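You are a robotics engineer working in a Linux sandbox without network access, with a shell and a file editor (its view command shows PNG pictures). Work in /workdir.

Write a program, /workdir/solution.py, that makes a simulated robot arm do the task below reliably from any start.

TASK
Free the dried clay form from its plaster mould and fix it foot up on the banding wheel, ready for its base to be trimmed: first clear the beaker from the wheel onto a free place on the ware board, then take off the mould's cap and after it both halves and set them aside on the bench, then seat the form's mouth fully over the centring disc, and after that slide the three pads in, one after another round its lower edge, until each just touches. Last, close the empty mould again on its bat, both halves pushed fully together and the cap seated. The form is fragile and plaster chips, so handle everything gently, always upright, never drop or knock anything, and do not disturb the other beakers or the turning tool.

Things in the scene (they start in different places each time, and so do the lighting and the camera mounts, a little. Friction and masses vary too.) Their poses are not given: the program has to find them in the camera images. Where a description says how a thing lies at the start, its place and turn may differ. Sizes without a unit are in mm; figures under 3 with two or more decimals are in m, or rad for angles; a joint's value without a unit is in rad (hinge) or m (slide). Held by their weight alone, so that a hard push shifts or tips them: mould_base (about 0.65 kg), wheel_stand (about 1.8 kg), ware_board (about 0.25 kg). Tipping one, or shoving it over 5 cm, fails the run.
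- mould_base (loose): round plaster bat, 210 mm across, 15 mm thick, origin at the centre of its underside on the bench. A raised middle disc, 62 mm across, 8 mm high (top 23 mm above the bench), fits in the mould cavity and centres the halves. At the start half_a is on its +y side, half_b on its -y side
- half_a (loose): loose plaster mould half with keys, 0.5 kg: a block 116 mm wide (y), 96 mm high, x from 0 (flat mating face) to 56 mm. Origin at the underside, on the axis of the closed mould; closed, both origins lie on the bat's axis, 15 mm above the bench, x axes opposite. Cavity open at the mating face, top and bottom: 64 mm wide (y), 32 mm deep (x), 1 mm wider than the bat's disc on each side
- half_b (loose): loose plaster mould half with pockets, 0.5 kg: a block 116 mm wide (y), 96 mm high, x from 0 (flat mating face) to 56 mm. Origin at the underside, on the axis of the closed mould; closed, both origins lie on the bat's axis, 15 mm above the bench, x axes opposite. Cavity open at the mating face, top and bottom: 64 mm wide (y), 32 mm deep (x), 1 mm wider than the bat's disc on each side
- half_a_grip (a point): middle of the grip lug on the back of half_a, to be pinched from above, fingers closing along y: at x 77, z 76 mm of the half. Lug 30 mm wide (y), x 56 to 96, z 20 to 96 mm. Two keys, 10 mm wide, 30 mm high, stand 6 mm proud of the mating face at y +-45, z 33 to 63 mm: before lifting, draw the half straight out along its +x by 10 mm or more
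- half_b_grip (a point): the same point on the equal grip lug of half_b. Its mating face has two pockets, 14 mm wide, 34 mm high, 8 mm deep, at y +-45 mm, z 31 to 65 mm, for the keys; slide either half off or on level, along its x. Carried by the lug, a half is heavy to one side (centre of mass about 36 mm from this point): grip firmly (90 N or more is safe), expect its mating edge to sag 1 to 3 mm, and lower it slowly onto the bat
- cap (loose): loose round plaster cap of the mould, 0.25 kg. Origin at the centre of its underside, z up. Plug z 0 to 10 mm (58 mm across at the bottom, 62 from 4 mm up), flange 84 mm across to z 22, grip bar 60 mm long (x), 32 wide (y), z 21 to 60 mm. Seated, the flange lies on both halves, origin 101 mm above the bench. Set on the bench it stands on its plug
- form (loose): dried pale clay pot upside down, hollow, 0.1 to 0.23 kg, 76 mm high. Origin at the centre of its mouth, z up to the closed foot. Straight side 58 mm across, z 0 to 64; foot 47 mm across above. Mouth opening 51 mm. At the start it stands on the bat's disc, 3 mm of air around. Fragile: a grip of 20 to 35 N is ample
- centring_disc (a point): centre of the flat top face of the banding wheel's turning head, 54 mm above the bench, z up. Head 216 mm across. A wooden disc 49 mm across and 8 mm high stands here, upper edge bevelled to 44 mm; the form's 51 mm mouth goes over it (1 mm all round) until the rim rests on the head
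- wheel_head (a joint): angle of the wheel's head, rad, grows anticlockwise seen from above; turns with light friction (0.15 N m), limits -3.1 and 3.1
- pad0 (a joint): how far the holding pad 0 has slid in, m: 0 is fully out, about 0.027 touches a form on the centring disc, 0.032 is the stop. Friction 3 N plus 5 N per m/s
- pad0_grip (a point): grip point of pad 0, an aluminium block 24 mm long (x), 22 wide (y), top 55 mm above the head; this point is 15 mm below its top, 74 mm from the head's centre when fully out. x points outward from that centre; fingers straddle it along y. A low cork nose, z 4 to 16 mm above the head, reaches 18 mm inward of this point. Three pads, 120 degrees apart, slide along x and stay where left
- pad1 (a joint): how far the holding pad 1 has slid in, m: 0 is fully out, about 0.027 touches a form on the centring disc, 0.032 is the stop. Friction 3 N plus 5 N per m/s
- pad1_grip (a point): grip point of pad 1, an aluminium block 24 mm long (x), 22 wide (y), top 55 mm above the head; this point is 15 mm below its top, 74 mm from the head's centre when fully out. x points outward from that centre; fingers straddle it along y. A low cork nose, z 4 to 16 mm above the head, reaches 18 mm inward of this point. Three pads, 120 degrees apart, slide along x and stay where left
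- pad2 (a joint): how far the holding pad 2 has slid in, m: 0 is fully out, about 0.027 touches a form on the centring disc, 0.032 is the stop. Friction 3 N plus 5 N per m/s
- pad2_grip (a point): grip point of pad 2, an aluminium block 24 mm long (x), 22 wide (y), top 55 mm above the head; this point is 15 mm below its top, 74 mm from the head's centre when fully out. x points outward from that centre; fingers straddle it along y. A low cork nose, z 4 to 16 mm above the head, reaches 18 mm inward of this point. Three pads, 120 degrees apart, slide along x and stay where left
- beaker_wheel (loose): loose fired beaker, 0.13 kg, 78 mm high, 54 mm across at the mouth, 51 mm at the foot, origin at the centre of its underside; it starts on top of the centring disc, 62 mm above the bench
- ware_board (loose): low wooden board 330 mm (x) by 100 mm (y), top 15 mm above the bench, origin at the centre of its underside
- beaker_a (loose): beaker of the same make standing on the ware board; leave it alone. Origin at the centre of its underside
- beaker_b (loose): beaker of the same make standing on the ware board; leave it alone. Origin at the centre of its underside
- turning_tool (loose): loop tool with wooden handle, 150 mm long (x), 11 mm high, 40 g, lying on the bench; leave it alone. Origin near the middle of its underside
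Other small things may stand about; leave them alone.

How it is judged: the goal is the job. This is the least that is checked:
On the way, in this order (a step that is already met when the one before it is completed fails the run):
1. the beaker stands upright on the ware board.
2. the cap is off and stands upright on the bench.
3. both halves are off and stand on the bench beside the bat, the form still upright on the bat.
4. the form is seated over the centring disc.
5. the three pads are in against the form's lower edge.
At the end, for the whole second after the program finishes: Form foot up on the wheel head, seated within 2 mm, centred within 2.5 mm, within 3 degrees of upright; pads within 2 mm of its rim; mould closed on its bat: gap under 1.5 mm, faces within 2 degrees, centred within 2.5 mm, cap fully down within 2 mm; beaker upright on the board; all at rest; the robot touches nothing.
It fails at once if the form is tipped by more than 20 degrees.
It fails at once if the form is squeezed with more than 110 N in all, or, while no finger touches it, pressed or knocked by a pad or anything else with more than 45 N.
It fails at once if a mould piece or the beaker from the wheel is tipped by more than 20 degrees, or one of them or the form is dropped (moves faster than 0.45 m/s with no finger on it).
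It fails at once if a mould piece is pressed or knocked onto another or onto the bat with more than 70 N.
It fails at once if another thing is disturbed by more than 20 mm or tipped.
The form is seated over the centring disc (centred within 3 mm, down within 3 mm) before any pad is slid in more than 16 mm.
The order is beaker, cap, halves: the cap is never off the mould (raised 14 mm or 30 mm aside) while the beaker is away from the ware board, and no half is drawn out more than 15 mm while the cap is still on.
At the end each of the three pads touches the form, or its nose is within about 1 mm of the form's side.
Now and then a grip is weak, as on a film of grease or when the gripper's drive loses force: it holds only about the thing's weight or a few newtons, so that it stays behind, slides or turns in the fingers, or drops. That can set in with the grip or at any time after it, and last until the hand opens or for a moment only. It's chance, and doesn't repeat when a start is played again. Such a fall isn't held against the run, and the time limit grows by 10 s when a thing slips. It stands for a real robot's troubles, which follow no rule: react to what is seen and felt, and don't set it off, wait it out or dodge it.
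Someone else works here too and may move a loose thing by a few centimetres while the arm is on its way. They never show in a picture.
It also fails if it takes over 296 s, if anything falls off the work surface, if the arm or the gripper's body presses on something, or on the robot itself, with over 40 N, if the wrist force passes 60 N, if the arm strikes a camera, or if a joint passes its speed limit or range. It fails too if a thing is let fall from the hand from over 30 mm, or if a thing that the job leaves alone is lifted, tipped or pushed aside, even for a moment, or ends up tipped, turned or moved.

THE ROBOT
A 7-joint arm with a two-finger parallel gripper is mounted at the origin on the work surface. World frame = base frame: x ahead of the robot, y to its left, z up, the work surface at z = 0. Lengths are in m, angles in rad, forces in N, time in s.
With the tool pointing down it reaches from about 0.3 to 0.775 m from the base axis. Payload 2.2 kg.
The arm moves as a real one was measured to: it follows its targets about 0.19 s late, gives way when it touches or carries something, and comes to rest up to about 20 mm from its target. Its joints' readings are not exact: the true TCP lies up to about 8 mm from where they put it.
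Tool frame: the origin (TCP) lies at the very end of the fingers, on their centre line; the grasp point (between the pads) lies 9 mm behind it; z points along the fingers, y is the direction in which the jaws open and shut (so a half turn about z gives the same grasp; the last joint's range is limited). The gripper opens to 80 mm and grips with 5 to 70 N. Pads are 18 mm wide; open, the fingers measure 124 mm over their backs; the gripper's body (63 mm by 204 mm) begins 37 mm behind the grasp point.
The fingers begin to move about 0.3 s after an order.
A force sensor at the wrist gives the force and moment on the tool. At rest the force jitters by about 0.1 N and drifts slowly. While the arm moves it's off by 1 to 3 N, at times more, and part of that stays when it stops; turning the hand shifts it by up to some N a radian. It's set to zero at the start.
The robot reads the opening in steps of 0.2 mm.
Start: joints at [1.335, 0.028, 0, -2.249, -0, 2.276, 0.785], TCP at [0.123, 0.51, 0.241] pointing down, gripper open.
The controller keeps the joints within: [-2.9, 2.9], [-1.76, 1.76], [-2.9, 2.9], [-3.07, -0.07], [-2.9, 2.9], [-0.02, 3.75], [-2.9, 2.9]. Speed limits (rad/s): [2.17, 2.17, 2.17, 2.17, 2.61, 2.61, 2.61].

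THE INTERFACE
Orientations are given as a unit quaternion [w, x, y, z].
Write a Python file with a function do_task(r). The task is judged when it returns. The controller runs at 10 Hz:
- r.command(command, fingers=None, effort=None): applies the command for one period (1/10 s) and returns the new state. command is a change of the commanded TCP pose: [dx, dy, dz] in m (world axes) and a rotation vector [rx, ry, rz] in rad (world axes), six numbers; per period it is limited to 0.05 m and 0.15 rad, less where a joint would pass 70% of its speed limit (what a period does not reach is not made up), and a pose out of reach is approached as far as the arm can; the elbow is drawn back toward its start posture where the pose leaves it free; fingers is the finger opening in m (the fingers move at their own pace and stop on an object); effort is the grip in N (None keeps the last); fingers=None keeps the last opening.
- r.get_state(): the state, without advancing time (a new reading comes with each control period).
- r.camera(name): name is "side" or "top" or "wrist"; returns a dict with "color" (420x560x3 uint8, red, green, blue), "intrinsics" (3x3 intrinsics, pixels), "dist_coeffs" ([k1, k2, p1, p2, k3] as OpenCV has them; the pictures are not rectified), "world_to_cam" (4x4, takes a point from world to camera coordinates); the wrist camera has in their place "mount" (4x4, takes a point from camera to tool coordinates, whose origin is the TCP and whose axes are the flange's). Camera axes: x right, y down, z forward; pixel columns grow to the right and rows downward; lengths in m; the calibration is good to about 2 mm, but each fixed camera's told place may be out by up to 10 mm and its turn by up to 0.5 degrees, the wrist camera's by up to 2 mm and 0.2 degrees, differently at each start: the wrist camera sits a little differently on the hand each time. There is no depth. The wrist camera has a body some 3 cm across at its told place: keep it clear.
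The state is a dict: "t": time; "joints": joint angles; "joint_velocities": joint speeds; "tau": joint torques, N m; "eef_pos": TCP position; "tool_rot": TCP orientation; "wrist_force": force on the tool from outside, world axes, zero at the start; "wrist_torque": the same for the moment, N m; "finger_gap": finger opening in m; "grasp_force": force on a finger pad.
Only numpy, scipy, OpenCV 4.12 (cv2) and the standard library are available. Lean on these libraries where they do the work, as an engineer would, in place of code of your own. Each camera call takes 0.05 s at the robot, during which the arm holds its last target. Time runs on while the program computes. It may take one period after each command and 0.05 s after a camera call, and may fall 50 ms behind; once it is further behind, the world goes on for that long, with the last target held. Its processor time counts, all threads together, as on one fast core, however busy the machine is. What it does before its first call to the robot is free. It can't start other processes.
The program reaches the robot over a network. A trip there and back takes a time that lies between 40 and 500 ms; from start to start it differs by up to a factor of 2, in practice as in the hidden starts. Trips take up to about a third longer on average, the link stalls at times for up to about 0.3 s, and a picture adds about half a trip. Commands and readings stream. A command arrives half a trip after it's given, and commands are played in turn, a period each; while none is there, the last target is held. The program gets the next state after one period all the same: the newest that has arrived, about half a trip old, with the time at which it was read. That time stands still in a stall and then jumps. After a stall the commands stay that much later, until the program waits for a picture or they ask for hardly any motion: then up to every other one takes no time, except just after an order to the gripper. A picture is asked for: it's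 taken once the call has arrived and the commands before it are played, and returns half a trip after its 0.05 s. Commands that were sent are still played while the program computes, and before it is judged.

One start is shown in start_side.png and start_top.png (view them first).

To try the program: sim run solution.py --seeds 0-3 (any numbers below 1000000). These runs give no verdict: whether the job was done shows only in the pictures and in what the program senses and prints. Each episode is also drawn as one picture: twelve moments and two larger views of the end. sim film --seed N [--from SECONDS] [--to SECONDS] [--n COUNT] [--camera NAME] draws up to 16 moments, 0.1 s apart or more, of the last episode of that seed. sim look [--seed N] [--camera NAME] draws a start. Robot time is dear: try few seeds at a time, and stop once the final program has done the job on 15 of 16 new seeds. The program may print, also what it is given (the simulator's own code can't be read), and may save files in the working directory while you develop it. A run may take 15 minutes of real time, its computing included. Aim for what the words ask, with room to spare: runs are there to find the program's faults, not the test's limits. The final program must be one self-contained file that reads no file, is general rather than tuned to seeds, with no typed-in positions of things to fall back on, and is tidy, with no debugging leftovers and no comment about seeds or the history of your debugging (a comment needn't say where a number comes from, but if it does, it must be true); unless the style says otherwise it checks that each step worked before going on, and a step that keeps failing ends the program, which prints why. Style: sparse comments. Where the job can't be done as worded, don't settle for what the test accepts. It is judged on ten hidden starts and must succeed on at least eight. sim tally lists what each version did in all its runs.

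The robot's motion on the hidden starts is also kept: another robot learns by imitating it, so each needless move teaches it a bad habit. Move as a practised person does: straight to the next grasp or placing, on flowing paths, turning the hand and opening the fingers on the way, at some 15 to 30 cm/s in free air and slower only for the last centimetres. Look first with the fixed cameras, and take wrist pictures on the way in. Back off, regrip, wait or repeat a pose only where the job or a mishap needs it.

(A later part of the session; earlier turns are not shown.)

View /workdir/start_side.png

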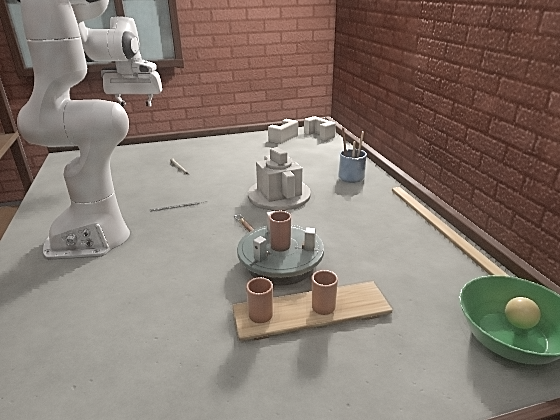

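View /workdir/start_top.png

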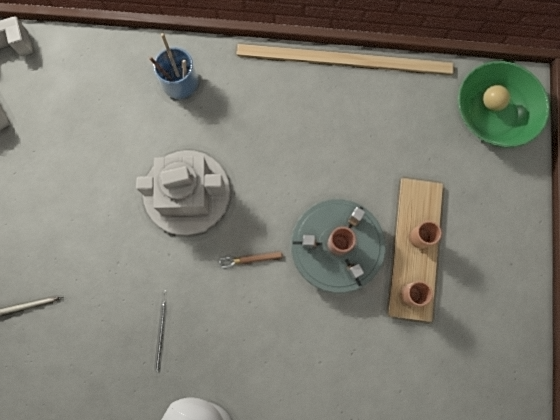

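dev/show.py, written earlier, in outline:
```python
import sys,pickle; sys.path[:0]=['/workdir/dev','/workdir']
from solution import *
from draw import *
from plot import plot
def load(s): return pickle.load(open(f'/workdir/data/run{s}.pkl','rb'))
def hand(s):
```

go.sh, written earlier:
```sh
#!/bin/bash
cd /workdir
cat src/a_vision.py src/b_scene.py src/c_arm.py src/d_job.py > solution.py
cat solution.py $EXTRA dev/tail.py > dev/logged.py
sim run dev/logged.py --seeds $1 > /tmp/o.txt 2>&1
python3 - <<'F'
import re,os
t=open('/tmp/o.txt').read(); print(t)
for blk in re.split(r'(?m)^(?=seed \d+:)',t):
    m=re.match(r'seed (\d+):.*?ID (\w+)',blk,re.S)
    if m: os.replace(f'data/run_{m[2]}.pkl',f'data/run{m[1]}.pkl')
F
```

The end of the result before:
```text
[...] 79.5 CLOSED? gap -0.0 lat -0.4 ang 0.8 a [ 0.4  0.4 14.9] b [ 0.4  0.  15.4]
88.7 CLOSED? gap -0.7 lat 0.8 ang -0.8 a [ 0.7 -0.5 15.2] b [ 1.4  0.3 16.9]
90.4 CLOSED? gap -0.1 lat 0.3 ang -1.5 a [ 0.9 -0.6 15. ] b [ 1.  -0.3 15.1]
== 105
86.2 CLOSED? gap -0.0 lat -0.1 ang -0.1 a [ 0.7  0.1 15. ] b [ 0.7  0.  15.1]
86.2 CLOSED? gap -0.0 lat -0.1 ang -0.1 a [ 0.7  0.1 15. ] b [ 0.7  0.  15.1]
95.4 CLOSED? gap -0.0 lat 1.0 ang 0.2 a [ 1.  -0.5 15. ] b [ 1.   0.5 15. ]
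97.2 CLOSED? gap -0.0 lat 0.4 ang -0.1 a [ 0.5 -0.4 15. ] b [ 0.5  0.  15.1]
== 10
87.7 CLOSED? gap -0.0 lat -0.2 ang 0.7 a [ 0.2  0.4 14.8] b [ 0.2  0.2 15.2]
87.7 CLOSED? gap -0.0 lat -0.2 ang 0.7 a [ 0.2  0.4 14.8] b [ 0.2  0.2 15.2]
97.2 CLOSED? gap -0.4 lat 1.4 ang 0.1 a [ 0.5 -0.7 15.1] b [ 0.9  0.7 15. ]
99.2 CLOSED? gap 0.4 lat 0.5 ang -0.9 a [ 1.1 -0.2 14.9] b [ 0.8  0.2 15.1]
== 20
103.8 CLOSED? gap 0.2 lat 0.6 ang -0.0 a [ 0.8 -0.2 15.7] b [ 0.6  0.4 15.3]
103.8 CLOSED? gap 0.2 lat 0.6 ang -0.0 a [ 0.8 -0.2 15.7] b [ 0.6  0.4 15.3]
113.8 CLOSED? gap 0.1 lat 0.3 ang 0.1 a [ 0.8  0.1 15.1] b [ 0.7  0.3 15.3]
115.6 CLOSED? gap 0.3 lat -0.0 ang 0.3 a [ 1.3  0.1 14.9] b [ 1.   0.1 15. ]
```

```bash
cd /workdir && dev/go.sh 210,204 | tail -30; python3 dev/show.py 210 ev 72 100 | cut -c1-170
```

```bash
cd /workdir && cat > /tmp/t20.py <<'E'
import sys; sys.path.insert(0,'/workdir/dev')
from show import *
for s in sys.argv[1:]:
    L=load(s);K=L['ticks']
    on=[abs(k[3]-0.6*4.9)<1e-6 for k in K]
    i=0
    while i<len(K):
        if on[i]:
            j=i
            while j<len(K) and on[j]: j+=1
            seg=K[i:j+3]
            d=unit((K[j-1][0]-K[i][0])[:3]*[1,1,0])
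            f0=np.array(K[i-1][2]['wrist_force']);t0=np.array(K[i-1][2]['wrist_torque'])
            end=seg[-1][7][:3,3]
            print('==',s,K[i][6],'t %.1f'%K[i][2]['t'])
            print(' cmd',' '.join('%5.1f'%((end-k[0][:3])@d*1e3) for k in seg))
            print(' pos',' '.join('%5.1f'%((end-k[7][:3,3])@d*1e3) for k in seg))
            print(' F  ',' '.join('%5.1f'%((f0-k[2]['wrist_force'])@d) for k in seg))
            print(' Fz ',' '.join('%5.1f'%(k[2]['wrist_force'][2]) for k in seg))
            print(' T  ',' '.join('%5.1f'%((k[2]['wrist_torque']-t0)@np.cross(UP,d)/.2) for k in seg))
            i=j
        i+=1
E
python3 /tmp/t20.py 100 101 102 103 104 105 10 20 210 204
```

```text
seed 210: ran (98.97 s, 3.39 s of it while the program computed)
  peaks (forces smoothed over 0.04 s; joint_speed as a share of its limit): {'wrist_N': 6.67, 'joint_speed': 0.37}
  printed:
    94.6 Done. As seen: form 0.8 mm off centre, mould 2.3 mm off centre, seam 0.5 mm and 0.5 degrees.
    job time 94.6
    FINAL gap 0.5 lat 1.4 ang -0.5 off a 2.3 b 1.7 cap dz -0.8
    AUDIT form off 1.9 dz 0.9 tilt 0.6 pad gaps [0.3, 3.5, 1.8]
    ID efe7f1
seed 204: ran (103.81 s, 3.98 s of it while the program computed)
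  peaks (forces smoothed over 0.04 s; joint_speed as a share of its limit): {'wrist_N': 6.3, 'joint_speed': 0.44}
  printed:
    35.9 Mishap: the half b has turned in the fingers.
    68.5 Mishap: the half a has turned in the fingers.
    99.7 Done. As seen: form 1.3 mm off centre, mould 1.1 mm off centre, seam 0.3 mm and 0.4 degrees.
    job time 99.7
    FINAL gap 0.3 lat -1.0 ang 0.4 off a 1.1 b 0.8 cap dz -0.3
    AUDIT form off 1.0 dz -0.6 tilt 1.0 pad gaps [-1.2, 1.6, -0.0]
    ID 437122
seed 204 drawn, picture: /workdir/pics/film_71_204.png
seed 210 drawn, picture: /workdir/pics/film_71_210.png
2 run

74.1 VIEW 19 v=[ 3.  1. -1.  1.  1.  4.]
74.1   find half b 0.70 [671.2 -77.4 2.9 | -0.46 -0.23 -85.1] d=[-0.2 -1.6 -0.7 | -0.46 -0.23 -0.2]
74.1   fit half b 0.71 [671.3 -77.6 2.8 | -0.54 -0.34 -85.1] d=[0.1 -0.1 -0.1 | -0.07 -0.11 0.0]
75.9 pick -> [73.7 0.0 -68.2 | 0.00 0.00 -180.0] gap 29.7
78.0 VIEW 20 v=[ 0.  2. -0.  1. -1. -1.]
78.0   fit half b 0.74 [623.3 26.8 38.7 | -0.94 -0.03 -86.1] d=[-0.1 1.0 0.6 | -0.94 -0.06 0.0]
78.0   fit_from half b 0.74 [623.3 26.8 38.7 | -0.97 -0.03 -86.1] d=[0.0 -0.0 0.0 | -0.03 -0.00 -0.0]
78.0 measure_in_hand -> [74.7 0.0 -67.7 | -0.00 0.94 -180.0] gap 29.7
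78.0   find bat 0.70 [613.4 60.9 3.8 | 0.02 0.03 95.0] d=[-7.6 -1.0 -0.0 | 0.02 0.03 -0.0]
78.0   fit bat 0.71 [613.4 60.9 3.8 | 0.04 0.05 95.0] d=[0.0 0.0 -0.0 | 0.02 0.03 -0.0]
78.0   misread [0.18 0.29 0.23]
79.5 touch_down -> -0.0 mm
79.8 VIEW 21 v=[ 0.  0. -0. -1. -1.  3.]
79.8   fit half b 0.69 [614.9 44.5 18.5 | -0.23 -0.12 -86.3] d=[-0.0 -0.4 -0.1 | -0.24 -0.03 0.0]
79.8   fit_from half b 0.70 [614.9 44.5 18.6 | -0.25 -0.11 -86.3] d=[0.0 -0.0 0.1 | -0.01 0.01 0.0]
79.8 measure_in_hand -> [74.3 0.1 -67.8 | -0.02 1.18 -180.0] gap 29.7
79.8   find bat 0.72 [614.3 61.8 3.8 | -0.00 0.06 95.0] d=[0.8 0.9 -0.0 | -0.00 0.06 0.0]
79.8   fit bat 0.74 [614.3 61.8 3.8 | 0.00 0.10 95.0] d=[0.0 0.0 -0.0 | 0.00 0.05 -0.0]
79.8   misread [0.18 0.27 0.23]
83.0 VIEW 22 v=[-0.  2. -1.  2.  0.  3.]
83.0   find bat+half b 0.54 [614.3 62.2 3.7 | 0.03 0.06 94.8] d=[-0.0 0.3 -0.0 | 0.03 0.06 -0.2]
83.0   fit bat+half b 0.64 [614.2 62.2 3.7 | 0.06 0.09 94.8] d=[-0.0 0.0 -0.0 | 0.04 0.03 0.0]
83.0   misread [0.17 0.25 0.23]
83.0   fit bat 0.43 [614.5 61.8 3.7 | 0.05 0.08 94.8] d=[0.3 -0.4 0.0 | 0.00 0.00 0.0]
83.0   fit half b 0.71 [614.2 62.9 18.7 | 0.00 -0.01 -86.5] d=[-0.1 -0.3 0.0 | 0.00 -0.01 0.1]
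83.0 CLOSED? gap -0.0 lat 0.8 ang 0.0 a [ 1.1 -0.6 15. ] b [ 1.1  0.2 15. ]
83.0 CLOSED? gap -0.0 lat 0.8 ang 0.0 a [ 1.1 -0.6 15. ] b [ 1.1  0.2 15. ]
85.8 VIEW 23 v=[-3.  5. -4. -3.  0. -5.]
85.8   find cap 0.75 [455.4 194.6 1.5 | -0.10 0.04 73.5] d=[0.1 -0.3 0.0 | -0.10 0.04 -0.6]
85.8   fit cap 0.75 [455.4 194.6 1.6 | -0.18 0.09 73.4] d=[0.0 -0.0 0.0 | -0.08 0.05 -0.1]
85.8   fit_from cap 0.75 [455.4 194.6 1.5 | -0.19 0.10 73.4] d=[-0.0 -0.0 -0.0 | -0.02 0.01 0.0]
87.4 pick -> [-0.3 0.0 -34.4 | 0.00 0.00 0.0] gap 31.7
90.2 VIEW 24 v=[ 1.  0. -1. -1.  4.  5.]
90.2   fit cap 0.75 [615.5 63.0 140.5 | 0.54 -0.23 73.4] d=[0.1 0.6 0.3 | 0.57 -0.17 0.0]
90.2   fit_from cap 0.76 [615.4 62.9 140.5 | 0.48 -0.21 73.4] d=[-0.0 -0.0 -0.0 | -0.06 0.02 -0.0]
90.2 measure_in_hand -> [0.3 0.1 -34.1 | 0.00 -0.60 0.0] gap 31.7
90.2   find bat+half a+half b 0.65 [618.2 60.2 3.7 | -0.59 -0.08 94.9] d=[3.7 -1.6 -0.0 | -0.59 -0.08 0.0]
90.2   fit bat+half a+half b 0.68 [618.2 59.9 3.6 | -0.77 -0.12 94.8] d=[0.0 -0.3 -0.0 | -0.19 -0.03 -0.0]
90.2   misread [0.33 0.26 0.23]
90.2   fit bat 0.75 [618.1 60.3 3.6 | -0.62 -0.09 94.8] d=[-0.0 -0.0 -0.0 | -0.00 0.00 -0.0]
90.2   fit half a 0.58 [618.7 61.6 18.5 | -0.02 -0.00 93.4] d=[0.1 -0.1 -0.1 | -0.02 -0.00 -0.1]
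90.2   fit half b 0.53 [617.5 61.4 18.6 | -0.00 -0.00 -86.6] d=[-0.2 -0.2 0.0 | -0.00 -0.00 -0.1]
92.0 touch_down -> -0.4 mm
92.7 VIEW 25 v=[ 2.  2.  2.  2. -7.  3.]
92.7   find bat+half a 0.55 [617.5 61.3 3.6 | -0.47 -0.04 95.0] d=[-0.6 0.9 -0.0 | -0.47 -0.03 0.1]
92.7   fit bat+half a 0.71 [617.5 61.1 3.6 | -0.60 -0.05 94.9] d=[-0.0 -0.1 0.0 | -0.13 -0.02 -0.0]
92.7   misread [0.45 0.26 0.23]
92.7   fit bat 0.79 [617.5 61.4 3.6 | -0.48 -0.04 94.9] d=[0.0 -0.0 -0.0 | -0.00 -0.00 0.0]
92.7   fit half a 0.66 [617.9 62.8 18.6 | -0.04 0.01 93.1] d=[-0.2 0.2 0.0 | -0.04 0.01 -0.4]
92.7   fit_from cap 0.69 [617.3 61.7 103.7 | 0.10 0.15 73.4] d=[0.0 -0.8 -0.4 | -0.04 0.10 -0.2]
92.7 CHECK cap_is_seated cap [3.000e-01 1.000e-01 1.002e+02] tilt 0.2
92.7 CLOSED? gap 0.3 lat 1.0 ang 0.4 a [ 1.3 -0.5 15. ] b [ 1.1  0.5 15. ]
92.7 CHECK cap_is_seated cap [3.000e-01 1.000e-01 1.002e+02] tilt 0.2
94.6 VIEW 26 v=[-1.  1. -1.  1.  1.  5.]
94.6   find bat+half a+half b 0.47 [615.6 61.7 3.6 | -0.08 -0.08 94.7] d=[-1.9 0.3 -0.0 | -0.08 -0.08 -0.2]
94.6   fit bat+half a+half b 0.71 [615.6 61.6 3.5 | -0.12 -0.12 94.7] d=[0.1 -0.1 -0.0 | -0.04 -0.04 0.0]
94.6   misread [0.47 0.28 0.23]
94.6   fit bat 0.76 [615.5 60.6 3.5 | -0.10 -0.10 94.7] d=[-0.1 -1.1 -0.0 | -0.00 -0.00 0.0]
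94.6   fit half a 0.62 [616.3 62.8 18.5 | -0.00 -0.00 93.5] d=[0.3 -0.2 -0.1 | -0.00 -0.00 0.7]
94.6   fit half b 0.72 [614.9 62.2 18.6 | 0.01 0.00 -87.0] d=[-0.0 -0.4 0.0 | 0.01 0.00 -0.2]
94.6 CLOSED? gap 0.5 lat 1.4 ang -0.5 a [ 2.1 -1.  14.9] b [ 1.6  0.4 15. ]
94.6 CHECK cap_is_seated cap [7.000e-01 1.000e-01 1.002e+02] tilt 0.5
94.6 PRINT Done. As seen: form 0.8 mm off centre, mould 2.3 mm off centre, seam 0.5 mm and 0.5 degrees.
97.5 VIEW 27 v=[-0. -2.  2. -9.  2.  7.]
97.5   find wheel 0.50 [551.9 -273.6 1.8 | -0.12 0.02 -19.0] d=[-3.6 -0.1 0.0 | -0.12 0.02 -0.7]
97.5   fit wheel 0.73 [551.8 -273.6 1.8 | -0.22 0.02 -19.0] d=[-0.1 -0.0 0.0 | -0.10 -0.00 -0.0]
97.5   misread [0.51 0.3  0.23]
97.5   fit form 0.68 [553.6 -272.5 56.8 | -0.74 0.32 38.7] d=[1.5 0.0 -1.1 | 0.04 -0.01 0.0]
```

```text
== 100 half a t 67.6
 cmd  18.3  17.7  16.3  14.3  12.0   9.8   7.8   6.2   5.0   3.9   2.9   2.0   1.0   0.0  -0.9  -1.9  -1.9  -1.9   0.0   0.0   0.0
 pos  18.6  18.6  18.6  18.1  17.3  15.9  13.9  12.0  10.2   7.8   6.3   5.2   4.2   3.2   2.2   1.0   0.1   0.0  -0.0  -0.0   0.0
 F    -0.3  -0.2  -0.5   0.4   0.9   1.1   1.4   1.0   1.2   1.2   0.9   0.7   1.2   1.1   1.2   1.1   2.4   2.1   1.9   2.1   2.0
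 Fz   -0.7  -0.6  -2.0  -4.4  -3.3  -3.3  -3.4  -3.3  -3.2  -3.2  -3.2  -3.1  -3.2  -3.3  -3.5  -3.3  -3.0  -2.8  -3.4  -3.3  -3.2
 T    -0.3  -0.4  -0.5   1.1   1.2   1.3   1.2   1.2   1.2   1.1   1.1   1.1   1.2   1.1   1.1   1.1   2.5   2.6   2.4   2.4   2.4
== 100 half b t 84.5
 cmd  20.2  19.5  18.1  16.1  13.8  11.5   9.4   7.7   6.4   5.3   4.3   3.3   2.3   1.3   0.3  -0.6  -1.6  -2.6  -3.6  -4.6  -5.6  -6.6  -7.5  -8.5  -9.5 -10.3 -10.3 -10.3   1.5   1.5   1.5
 pos  20.4  20.4  20.4  20.2  19.7  18.5  16.5  14.3  12.1  10.5   8.7   7.5   6.4   5.8   5.7   5.5   5.3   5.1   4.7   3.7   3.1   3.1   3.0   3.0   2.9   2.9   2.6   1.5   0.3  -0.2   0.0
 F     0.0   0.1   0.1   0.4   0.7   1.2   2.1   1.0   0.2   0.6  -0.4  -0.4   0.4   1.2   1.8   2.0   2.8   2.5   2.9   2.6   4.1   4.2   4.7   5.2   5.6   6.4   5.3   5.2   4.7   4.2   2.9
 Fz    1.7   1.7   1.6   0.6  -1.8   0.6   2.4   0.7  -3.8  -2.8  -3.7  -3.6  -2.0  -2.1  -1.3  -1.9  -1.9  -2.0  -1.7  -1.8  -1.9  -1.8  -1.8  -1.7  -1.1  -0.7  -1.6  -1.7  -1.9  -3.0  -4.2
 T     0.0   0.0   0.1   0.7   0.9   2.4   3.3   1.7   0.2   1.2  -0.1  -0.1   0.6   2.1   2.6   2.7   3.7   3.8   3.8   3.7   5.8   6.0   6.6   7.0   7.6   8.4   7.7   7.4   6.8   6.2   4.4
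== 101 half a t 71.1
 cmd  18.7  18.1  16.7  14.7  12.3  10.1   8.1   6.5   5.2   4.2   3.2   2.2   1.2   0.3  -0.7  -1.7  -1.7  -1.7  -0.1  -0.1  -0.1
 pos  19.0  19.0  19.0  18.6  17.4  15.7  13.7  11.2   9.2   7.7   6.3   5.3   4.3   3.5   2.5   1.6   0.4  -0.1  -0.1  -0.0   0.0
 F     0.1   0.2   0.4   0.6   0.5   0.5   1.1   1.1   0.9   0.5   0.5   0.5   0.6   0.6   0.8   0.6   0.5   1.4   1.2   1.3   0.8
 Fz   -1.5  -1.6  -2.8  -3.7  -3.3  -3.3  -3.2  -3.2  -3.6  -2.9  -2.8  -3.0  -3.1  -2.8  -2.7  -3.1  -3.0  -3.6  -3.3  -3.2  -3.5
 T     0.1   0.1   0.3   0.9   0.9   0.9   0.9   0.8   0.8   0.8   0.9   0.8   0.9   0.8   0.9   0.8   0.8   1.8   1.8   1.8   1.3
== 101 half b t 81.3
 cmd  17.1  16.5  15.1  13.1  10.8   8.6   6.6   5.1   3.8   2.8   1.8   0.9  -0.1  -1.1  -2.1  -3.0  -4.0  -5.0  -5.9  -6.9  -7.9  -7.9  -7.9  -0.1  -0.1  -0.1
 pos  17.3  17.3  17.3  17.1  16.3  14.6  11.7   9.0   6.9   5.3   4.3   3.3   2.4   2.2   2.2   2.1   2.0   1.7   1.3   1.3  -0.1  -0.1  -0.1  -0.1  -0.1   0.0
 F    -0.3  -0.2  -0.0   0.5  -0.1  -0.4  -0.7  -0.3  -0.8  -0.3  -0.4  -0.4   0.5   0.8   1.2   1.7   2.1   1.8   2.0   2.0   3.3   3.5   4.1   4.3   4.0   2.2
 Fz   -2.2  -2.2  -2.0  -1.9  -3.2  -4.3  -3.9  -3.6  -3.7  -3.4  -3.5  -3.5  -3.5  -3.4  -2.9  -2.8  -2.6  -2.8  -3.2  -3.2  -1.7  -1.7  -1.4  -1.3  -1.4  -2.8
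 T    -0.4  -0.3  -0.1   0.5   0.3   0.1  -0.0  -0.1   0.0   0.1  -0.1  -0.0   0.9   1.0   1.5   2.1   2.4   2.6   2.5   2.5   4.1   4.1   4.7   4.9   4.6   2.6
== 102 half a t 79.0
 cmd  18.3  17.7  16.3  14.3  12.0   9.7   7.7   6.1   4.8   3.7   2.7   1.7   0.7  -0.2  -1.2  -2.2  -3.2  -3.2  -3.2   0.1   0.1   0.1
 pos  18.7  18.7  18.7  18.4  17.8  16.4  14.6  12.6  10.2   8.5   6.9   5.6   4.5   3.5   2.6   1.5   0.5   0.1   0.1   0.1   0.0   0.0
 F    -0.1  -0.0  -0.1   0.4   0.7   0.5   0.4   0.5   2.2   0.4   0.6   0.5   0.4   0.9   0.2   0.2   0.3   2.0   2.2   2.2   2.2   2.2
 Fz    0.6   0.7   0.4  -4.3  -3.7  -4.3  -4.5  -4.7   4.5  -5.3  -4.9  -4.7  -5.0  -4.9  -4.9  -5.0  -2.8  -4.1  -3.7  -3.6  -3.7  -3.5
 T    -0.5  -0.5  -0.5   0.9   1.2   0.7   0.8   1.4   3.4   0.7   0.7   0.6   0.6   1.1   0.6   0.6   1.0   3.5   3.3   3.3   3.2   3.3
== 102 half b t 90.2
 cmd  16.9  16.2  14.9  12.9  10.5   8.3   6.4   4.8   3.6   2.5   1.6   0.6  -0.4  -1.4  -2.3  -3.3  -4.3  -5.2  -6.2  -7.2  -8.2  -9.1  -9.1  -9.1  -0.1  -0.1  -0.1
 pos  16.9  17.0  17.0  16.9  16.8  16.1  13.5  11.0   8.8   7.1   5.7   4.7   3.7   2.9   2.6   2.4   2.2   2.2   2.1   1.6   0.7   0.0  -0.0  -0.1  -0.0  -0.1   0.0
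 F     0.1   0.2   0.1   0.2   0.4  -0.3   0.0  -0.5  -0.2   0.0  -0.2   0.1   0.3   0.4   0.8   0.9   1.6   2.2   2.3   2.4   2.1   3.3   3.5   3.8   4.2   4.1   2.7
 Fz   -0.4  -0.4  -0.2  -0.2  -1.0  -3.1  -2.6  -2.7  -2.8  -2.4  -2.5  -2.3  -2.8  -3.4  -2.8  -2.7  -2.6  -2.2  -2.5  -2.9  -2.3  -2.0  -1.6  -1.5  -1.5  -1.5  -1.8
 T     0.1   0.2   0.1   0.4   0.6   0.5   0.4   0.4   0.4   0.5   0.4   0.4   0.5   0.9   1.1   1.2   2.0   2.7   3.0   2.9   2.8   4.2   4.6   5.1   5.3   5.3   3.9
== 103 half a t 75.3
 cmd  18.5  17.9  16.5  14.5  12.2  10.0   8.0   6.4   5.2   4.1   3.1   2.2   1.2   0.2  -0.8  -1.7  -2.7  -2.7  -2.7   0.0   0.0   0.0
 pos  18.8  18.8  18.8  18.8  18.3  16.7  15.2  12.6  10.7   8.7   7.4   6.3   5.3   4.4   3.6   2.5   1.6   0.5   0.0   0.0   0.0   0.0
 F     0.8   0.9   0.9   1.3   1.4   1.9   1.6   1.8   1.9   1.8   1.7   2.0   1.6   1.6   1.7   1.7   1.8   1.7   2.5   2.7   2.7   2.7
 Fz    0.5   0.4   0.3  -2.0  -3.1  -2.6  -2.4  -2.8  -2.4  -2.5  -2.5  -2.7  -2.2  -2.4  -2.4  -2.7  -2.6  -2.2  -2.6  -2.4  -2.5  -2.5
 T     1.3   1.2   1.3   1.8   2.4   2.5   2.3   2.4   2.3   2.3   2.4   2.4   2.4   2.3   2.4   2.3   2.4   2.3   3.3   3.5   3.5   3.4
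== 103 half b t 86.5
 cmd  16.9  16.2  14.8  12.8  10.5   8.3   6.4   4.9   3.7   2.6   1.7   0.7  -0.3  -1.2  -2.2  -3.2  -4.1  -5.1  -6.1  -7.0  -8.0  -8.0  -8.0   0.0   0.0   0.0
 pos  17.0  17.1  17.1  16.9  16.3  14.8  12.9  10.9   9.0   7.7   6.3   5.0   4.0   3.1   2.3   2.2   2.2   2.1   1.7   0.9   0.0   0.0   0.0   0.0  -0.0   0.0
 F    -0.3  -0.3  -0.3   0.1   0.5   0.2   0.1   0.2   0.2   0.3   0.3   0.1   0.2   0.6   1.3   1.4   1.7   1.9   2.1   1.8   3.1   3.5   3.6   4.1   3.9   3.4
 Fz   -1.9  -1.9  -2.0  -4.0  -4.6  -3.4  -3.7  -4.5  -4.4  -4.4  -4.4  -4.0  -4.2  -4.1  -4.7  -4.4  -4.4  -4.2  -4.4  -4.4  -5.6  -4.6  -4.3  -4.4  -4.5  -4.8
 T     0.0  -0.0   0.0   1.1   1.4   1.0   1.2   0.9   1.1   1.1   1.0   1.0   1.1   1.1   2.8   2.7   3.0   3.3   3.2   3.3   4.7   5.2   5.2   5.5   5.5   4.9
== 104 half a t 65.9
 cmd  18.8  18.1  16.7  14.7  12.4  10.2   8.2   6.6   5.4   4.3   3.4   2.4   1.4   0.5  -0.5  -1.5  -1.5  -1.5   0.0   0.0   0.0
 pos  19.0  19.0  18.8  18.2  17.0  15.2  13.0  10.8   9.0   7.2   6.0   4.9   4.1   3.1   2.2   1.7   1.7   0.0   0.0   0.0   0.0
 F     0.1  -0.1   0.4   0.7   1.0   0.7   1.2   1.0   1.1   1.2   0.9   0.7   0.5   0.8   1.0   0.9   0.9   2.0   2.1   2.1   2.0
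 Fz   -1.4  -1.4  -4.1  -3.9  -3.6  -3.5  -3.5  -3.4  -3.4  -3.6  -3.3  -3.3  -3.3  -3.6  -3.4  -3.2  -3.2  -3.6  -3.7  -3.7  -3.7
 T    -0.3  -0.2   0.6   0.9   1.1   1.0   1.0   1.0   0.9   1.0   1.0   1.1   1.0   0.9   1.0   0.9   0.9   2.3   2.2   2.2   2.3
== 104 half b t 76.8
 cmd  16.5  15.9  14.5  12.5  10.2   7.9   6.0   4.4   3.2   2.2   1.2   0.2  -0.8  -1.7  -2.7  -3.7  -4.7  -5.6  -6.6  -7.6  -8.5  -8.5  -8.5  -0.2  -0.2  -0.2
 pos  16.7  16.7  16.7  16.5  15.6  13.7  11.3   9.4   7.5   5.8   4.8   3.9   2.9   2.3   2.3   2.1   2.0   2.0   1.7   0.9  -0.1  -0.2  -0.2  -0.2  -0.2   0.0
 F     1.1   1.2   0.6   0.7   0.1   0.5   0.3   0.0   0.2   0.4   0.4   0.4   0.8   1.0   1.3   2.1   2.3   3.1   2.6   2.2   4.1   3.8   4.3   4.3   4.4   0.5
 Fz    2.1   2.2  -0.6  -2.3  -4.0  -3.7  -3.7  -3.6  -3.4  -3.6  -3.7  -3.7  -3.5  -3.3  -3.5  -3.2  -3.1  -2.8  -3.7  -3.6  -0.9  -2.5  -2.4  -2.5  -2.3  -4.9
 T     0.6   0.6   0.2   0.4   0.2   0.3   0.2   0.0   0.0   0.2   0.3   0.3   0.4   1.0   1.1   1.9   2.3   3.1   2.7   2.8   4.8   4.2   4.6   4.7   4.7   0.7
== 105 half a t 73.1
 cmd  17.7  17.1  15.7  13.8  11.5   9.4   7.5   6.0   4.7   3.7   2.7   1.8   0.8  -0.2  -1.1  -2.1  -2.1  -2.1  -0.2  -0.2  -0.2
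 pos  17.9  17.9  17.8  17.6  16.7  15.2  13.0  10.9   9.2   7.6   6.4   5.2   4.3   3.4   2.4   1.5   0.5  -0.2  -0.2  -0.1   0.0
 F    -0.2  -0.0  -0.3   0.2   0.2   0.2   0.1   0.1   0.3  -0.0   0.5   0.2   0.6   0.3  -0.0   0.2   0.2   1.2   1.4   1.3   0.4
 Fz   -1.3  -1.4  -3.5  -4.2  -3.7  -3.8  -4.3  -3.8  -4.0  -4.0  -3.4  -3.0  -3.4  -4.4  -3.8  -3.9  -3.9  -4.3  -3.6  -3.9  -4.2
 T    -0.4  -0.4  -0.4   0.4   0.4   0.5   0.8   0.8   0.8   0.6   1.1   0.8   1.2   0.6   0.9   0.8   0.8   2.7   2.4   2.5   1.5
== 105 half b t 83.4
 cmd  17.0  16.4  15.0  13.0  10.6   8.4   6.3   4.7   3.4   2.3   1.4   0.4  -0.6  -1.6  -2.6  -3.5  -4.5  -5.5  -6.5  -7.5  -7.5  -7.5  -0.2  -0.2  -0.2
 pos  17.1  17.1  17.1  16.7  15.5  13.6  11.3   9.1   7.2   5.6   4.6   3.6   2.5   2.1   1.9   1.9   1.7   1.2   0.4  -0.2  -0.2  -0.2  -0.2  -0.3   0.0
 F     0.2   0.1   0.2   0.2  -0.2  -0.5  -0.1  -0.1   0.3   0.4   0.2   0.5   0.2   1.0   1.3   1.6   1.8   1.8   1.9   2.9   2.9   3.4   3.3   3.3   0.6
 Fz   -2.2  -1.9  -2.6  -4.4  -4.0  -4.3  -4.4  -4.3  -4.0  -4.4  -4.3  -4.3  -4.4  -4.1  -4.2  -3.9  -4.0  -4.1  -3.7  -4.2  -3.8  -3.6  -3.6  -3.6  -5.1
 T     0.6   0.7   0.9   0.7   0.7   0.7   0.7   0.7   0.7   0.8   0.8   0.9   0.8   1.8   2.1   2.4   2.7   2.7   2.7   3.8   4.3   4.6   4.6   4.5   1.7
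== 10 half a t 73.2
 cmd  17.9  17.3  15.9  14.0  11.7   9.5   7.7   6.2   5.0   4.0   3.0   2.0   1.1   0.1  -0.8  -1.8  -2.8  -2.8  -2.8  -0.0  -0.0  -0.0
 pos  18.3  18.3  18.4  17.9  17.5  16.4  14.5  12.5  10.4   8.9   7.3   6.3   5.4   4.3   3.5   2.8   1.7   0.7  -0.0   0.0  -0.0   0.0
 F    -0.3  -0.5  -0.4   0.3   0.5   1.2   0.7   0.9   1.2   0.4   1.6   0.6   0.9   0.6   0.8   0.6   0.6   0.6   2.0   2.2   2.2   2.0
 Fz   -0.9  -0.9  -2.0  -3.0  -2.7  -2.6  -2.1  -2.4   2.5  -3.4   0.8  -3.5  -2.4  -3.0  -2.7  -2.7  -3.1  -2.7  -3.0  -2.9  -3.0  -3.0
 T     0.1   0.1   0.1   1.4   1.8   1.9   2.0   1.9   2.4   1.3   3.0   1.6   2.1   1.6   1.9   1.9   1.8   1.8   3.7   3.7   3.7   3.6
== 10 half b t 84.6
 cmd  16.8  16.1  14.8  12.8  10.5   8.4   6.5   5.0   3.8   2.8   1.8   0.8  -0.1  -1.1  -2.1  -3.0  -4.0  -4.9  -5.9  -6.9  -7.8  -8.8  -9.8  -9.8  -9.8  -0.1  -0.1  -0.1
 pos  16.9  17.0  16.9  16.9  16.6  15.7  13.6  11.7   9.7   8.2   7.0   6.0   5.0   4.0   3.1   2.5   2.4   2.2   2.2   2.1   2.0   1.5   0.7  -0.1  -0.1  -0.1  -0.1   0.0
 F     0.0   0.3   0.5   1.1   1.4   1.6   0.9   1.2   1.0   1.2   1.4   1.1   1.3   1.2   0.9   1.9   2.0   2.5   2.9   3.1   3.6   3.7   3.2   4.4   4.3   4.4   4.3   2.5
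 Fz   -0.4  -0.6  -0.3  -2.2  -2.9  -3.7  -3.6  -3.5  -3.0  -3.3  -3.1  -3.6  -3.4  -3.5  -3.4  -3.0  -2.9  -2.9  -2.6  -2.4  -2.9  -2.9  -3.0  -2.3  -2.5  -2.3  -2.3  -3.6
 T     0.0   0.1   0.4   0.8   1.1   1.2   1.2   1.1   1.1   1.1   1.2   1.2   1.2   1.1   1.2   1.7   1.9   2.5   2.8   3.4   3.6   3.7   3.6   5.0   4.7   4.9   4.9   2.7
== 20 half a t 87.8
 cmd  11.7  11.1   9.7   8.0   6.4   5.1   4.0   3.0   2.0   1.0   0.0  -1.0  -1.9  -2.9  -2.9  -2.9   0.0   0.0   0.0
 pos  12.4  12.4  12.4  12.2  11.6  10.6   9.3   8.0   6.5   5.4   4.5   3.4   2.7   1.5   0.5   0.0   0.0   0.0   0.0
 F     0.3   0.2   0.4   0.8   0.8   0.5   1.1   1.2   1.1   0.8   1.3   0.8   1.0   0.8   1.2   1.6   1.8   1.7   1.6
 Fz   -4.3  -4.4  -4.1  -3.2  -3.2  -3.0  -2.8  -2.6  -2.7  -2.8  -2.7  -2.6  -2.6  -2.7  -2.7  -2.6  -2.5  -2.6  -2.5
 T     0.1   0.0   0.2   0.2   0.3   0.2   0.4   0.3   0.3   0.2   0.3   0.3   0.3   0.3   0.3   1.4   1.5   1.5   1.4
== 20 half b t 100.8
 cmd  17.1  16.5  15.1  13.1  10.8   8.5   6.6   5.0   3.7   2.7   1.7   0.7  -0.2  -1.2  -2.2  -3.1  -4.1  -5.1  -6.1  -7.0  -8.0  -8.0  -8.0   0.2   0.2   0.2
 pos  17.4  17.4  17.3  17.3  17.0  16.1  13.9  11.5   9.2   7.3   6.1   5.0   4.0   3.0   2.4   2.4   2.4   2.2   2.0   1.0   0.2   0.2   0.2   0.1   0.1   0.0
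 F    -0.3  -0.4  -0.4   0.1   0.1   0.3   0.6   0.1   0.2   0.3   0.5   0.4   0.0   0.2   0.7   1.2   1.5   1.8   1.9   2.4   3.8   2.7   3.0   3.3   3.6   3.6
 Fz   -1.0  -1.0  -0.9  -2.5  -3.3  -2.8  -3.1  -2.8  -3.1  -3.0  -3.3  -3.2  -3.0  -3.1  -3.6  -3.1  -3.2  -2.9  -3.2  -3.1  -1.4  -2.9  -2.9  -2.8  -2.7  -2.8
 T    -1.0  -1.0  -0.9  -0.3  -0.2   0.0   0.0  -0.0  -0.1  -0.1  -0.0  -0.1   0.0   0.0   0.6   0.8   1.2   1.4   1.4   1.5   3.9   2.4   2.7   3.2   3.5   3.5
== 210 half a t 68.8
 cmd  16.4  15.7  14.4  12.4  10.2   8.1   6.5   5.2   4.1   3.1   2.1   1.1   0.2  -0.8  -1.8  -2.8  -3.8  -4.7  -4.7  -4.7   0.0   0.0   0.0
 pos  17.0  17.0  17.0  16.8  16.6  16.1  14.7  13.0  10.9   9.2   7.9   6.9   5.9   5.0   4.4   3.5   2.5   1.6   0.6   0.0  -0.0  -0.0   0.0
 F    -1.7  -1.5  -1.3  -0.7   0.1   0.5   0.8   0.1   0.1   0.4   0.6   0.2   0.6   0.3   0.1   0.1   0.6   0.6   0.6   1.7   2.0   2.0   1.4
 Fz   -2.6  -2.5  -2.5  -3.1  -3.9  -3.4  -3.2  -3.6  -3.2  -3.1  -3.5  -3.4  -3.3  -3.5  -3.2  -3.4  -3.5  -3.3  -3.4  -3.7  -3.5  -3.5  -3.8
 T    -2.6  -2.7  -2.5  -1.1   0.0   0.3   0.4   0.3   0.2   0.2   0.1   0.1   0.4   0.4   0.5   0.6   0.6   0.7   0.6   2.2   2.5   2.5   2.0
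== 210 half b t 79.9
 cmd  17.9  17.3  15.9  13.9  11.5   9.2   7.1   5.4   4.1   3.0   2.0   1.0  -0.0  -1.0  -2.0  -3.0  -3.9  -4.9  -5.9  -6.9  -7.9  -8.9  -9.9  -9.9  -9.9   0.0   0.0   0.0
 pos  18.1  18.1  18.0  17.9  17.5  16.3  14.2  12.1  10.1   7.9   6.2   5.1   4.4   3.2   2.7   2.6   2.6   2.4   2.4   2.3   2.1   1.5   0.4   0.0   0.0  -0.0  -0.0   0.0
 F    -0.4  -0.5  -0.5   0.0   0.4   0.5   0.4  -0.4   0.3   0.3   0.4   0.1   0.3  -0.0   0.8   1.1   1.6   2.0   2.4   2.9   3.0   2.9   2.8   4.1   4.5   4.4   4.5   4.0
 Fz   -1.8  -2.0  -1.9  -2.4  -3.4  -3.6  -3.4  -3.8  -3.5  -3.7  -3.6  -3.4  -3.5  -3.6  -4.3  -3.6  -3.5  -3.5  -3.4  -3.5  -3.6  -3.5  -3.8  -4.2  -3.5  -3.4  -3.7  -3.7
 T    -0.1  -0.1  -0.2   0.6   1.1   1.0   1.0   1.0   0.9   0.9   0.9   1.0   1.0   0.9   2.1   2.3   2.7   3.5   3.8   4.4   4.3   4.3   4.2   6.2   6.4   6.5   6.4   6.1
== 204 half a t 75.0
 cmd  13.4  12.8  11.4   9.6   7.7   6.1   4.9   3.8   2.9   1.9   0.9  -0.0  -1.0  -1.0  -1.0  -0.1  -0.1  -0.1
 pos  13.7  13.7  13.5  13.2  12.1  10.6   8.8   7.3   5.8   4.7   3.8   2.7   1.7   0.8  -0.1  -0.1  -0.0   0.0
 F     0.4   0.1   0.7   0.8   0.8   0.8   0.8   0.6   1.0   1.0   1.4   0.9   0.9   0.9   1.8   2.0   1.8   1.8
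 Fz   -4.3  -4.3  -3.3  -3.0  -2.5  -2.4  -2.3  -2.5  -2.5  -2.4  -2.6  -2.2  -2.5  -2.5  -2.9  -2.3  -2.3  -2.5
 T     0.2   0.2   0.2   0.3   0.4   0.3   0.2   0.2   0.2   0.3   0.3   0.3   0.1   0.2   1.4   1.7   1.6   1.3
== 204 half b t 86.0
 cmd  16.4  15.7  14.4  12.4  10.1   7.8   5.9   4.3   3.1   2.0   1.1   0.1  -0.9  -1.9  -2.8  -3.8  -4.8  -5.7  -6.7  -7.7  -7.7  -7.7  -0.2  -0.2  -0.2
 pos  16.6  16.6  16.5  16.4  15.5  13.8  11.4   9.2   7.5   5.9   4.6   3.7   2.9   2.0   1.9   1.9   1.7   1.2   0.3  -0.2  -0.2  -0.2  -0.3  -0.2   0.0
 F     0.7   0.6   0.7   0.6   0.4   0.6   0.4   0.0   0.1   0.1   0.3   0.1   0.4   1.5   1.4   1.9   1.8   1.8   2.0   3.3   3.6   4.0   3.9   3.8   0.7
 Fz    1.5   1.7  -1.1  -3.7  -3.0  -3.4  -3.7  -3.7  -3.6  -3.4  -3.5  -3.3  -3.4  -3.5  -3.5  -3.5  -3.6  -3.3  -3.5  -3.5  -3.2  -3.1  -2.8  -3.1  -4.3
 T     0.7   0.7   0.7   0.5   0.9   0.7   0.5   0.7   0.7   0.8   0.8   0.9   0.8   2.2   2.1   2.6   2.7   2.9   2.7   4.2   4.4   4.9   4.8   4.7   1.4
```

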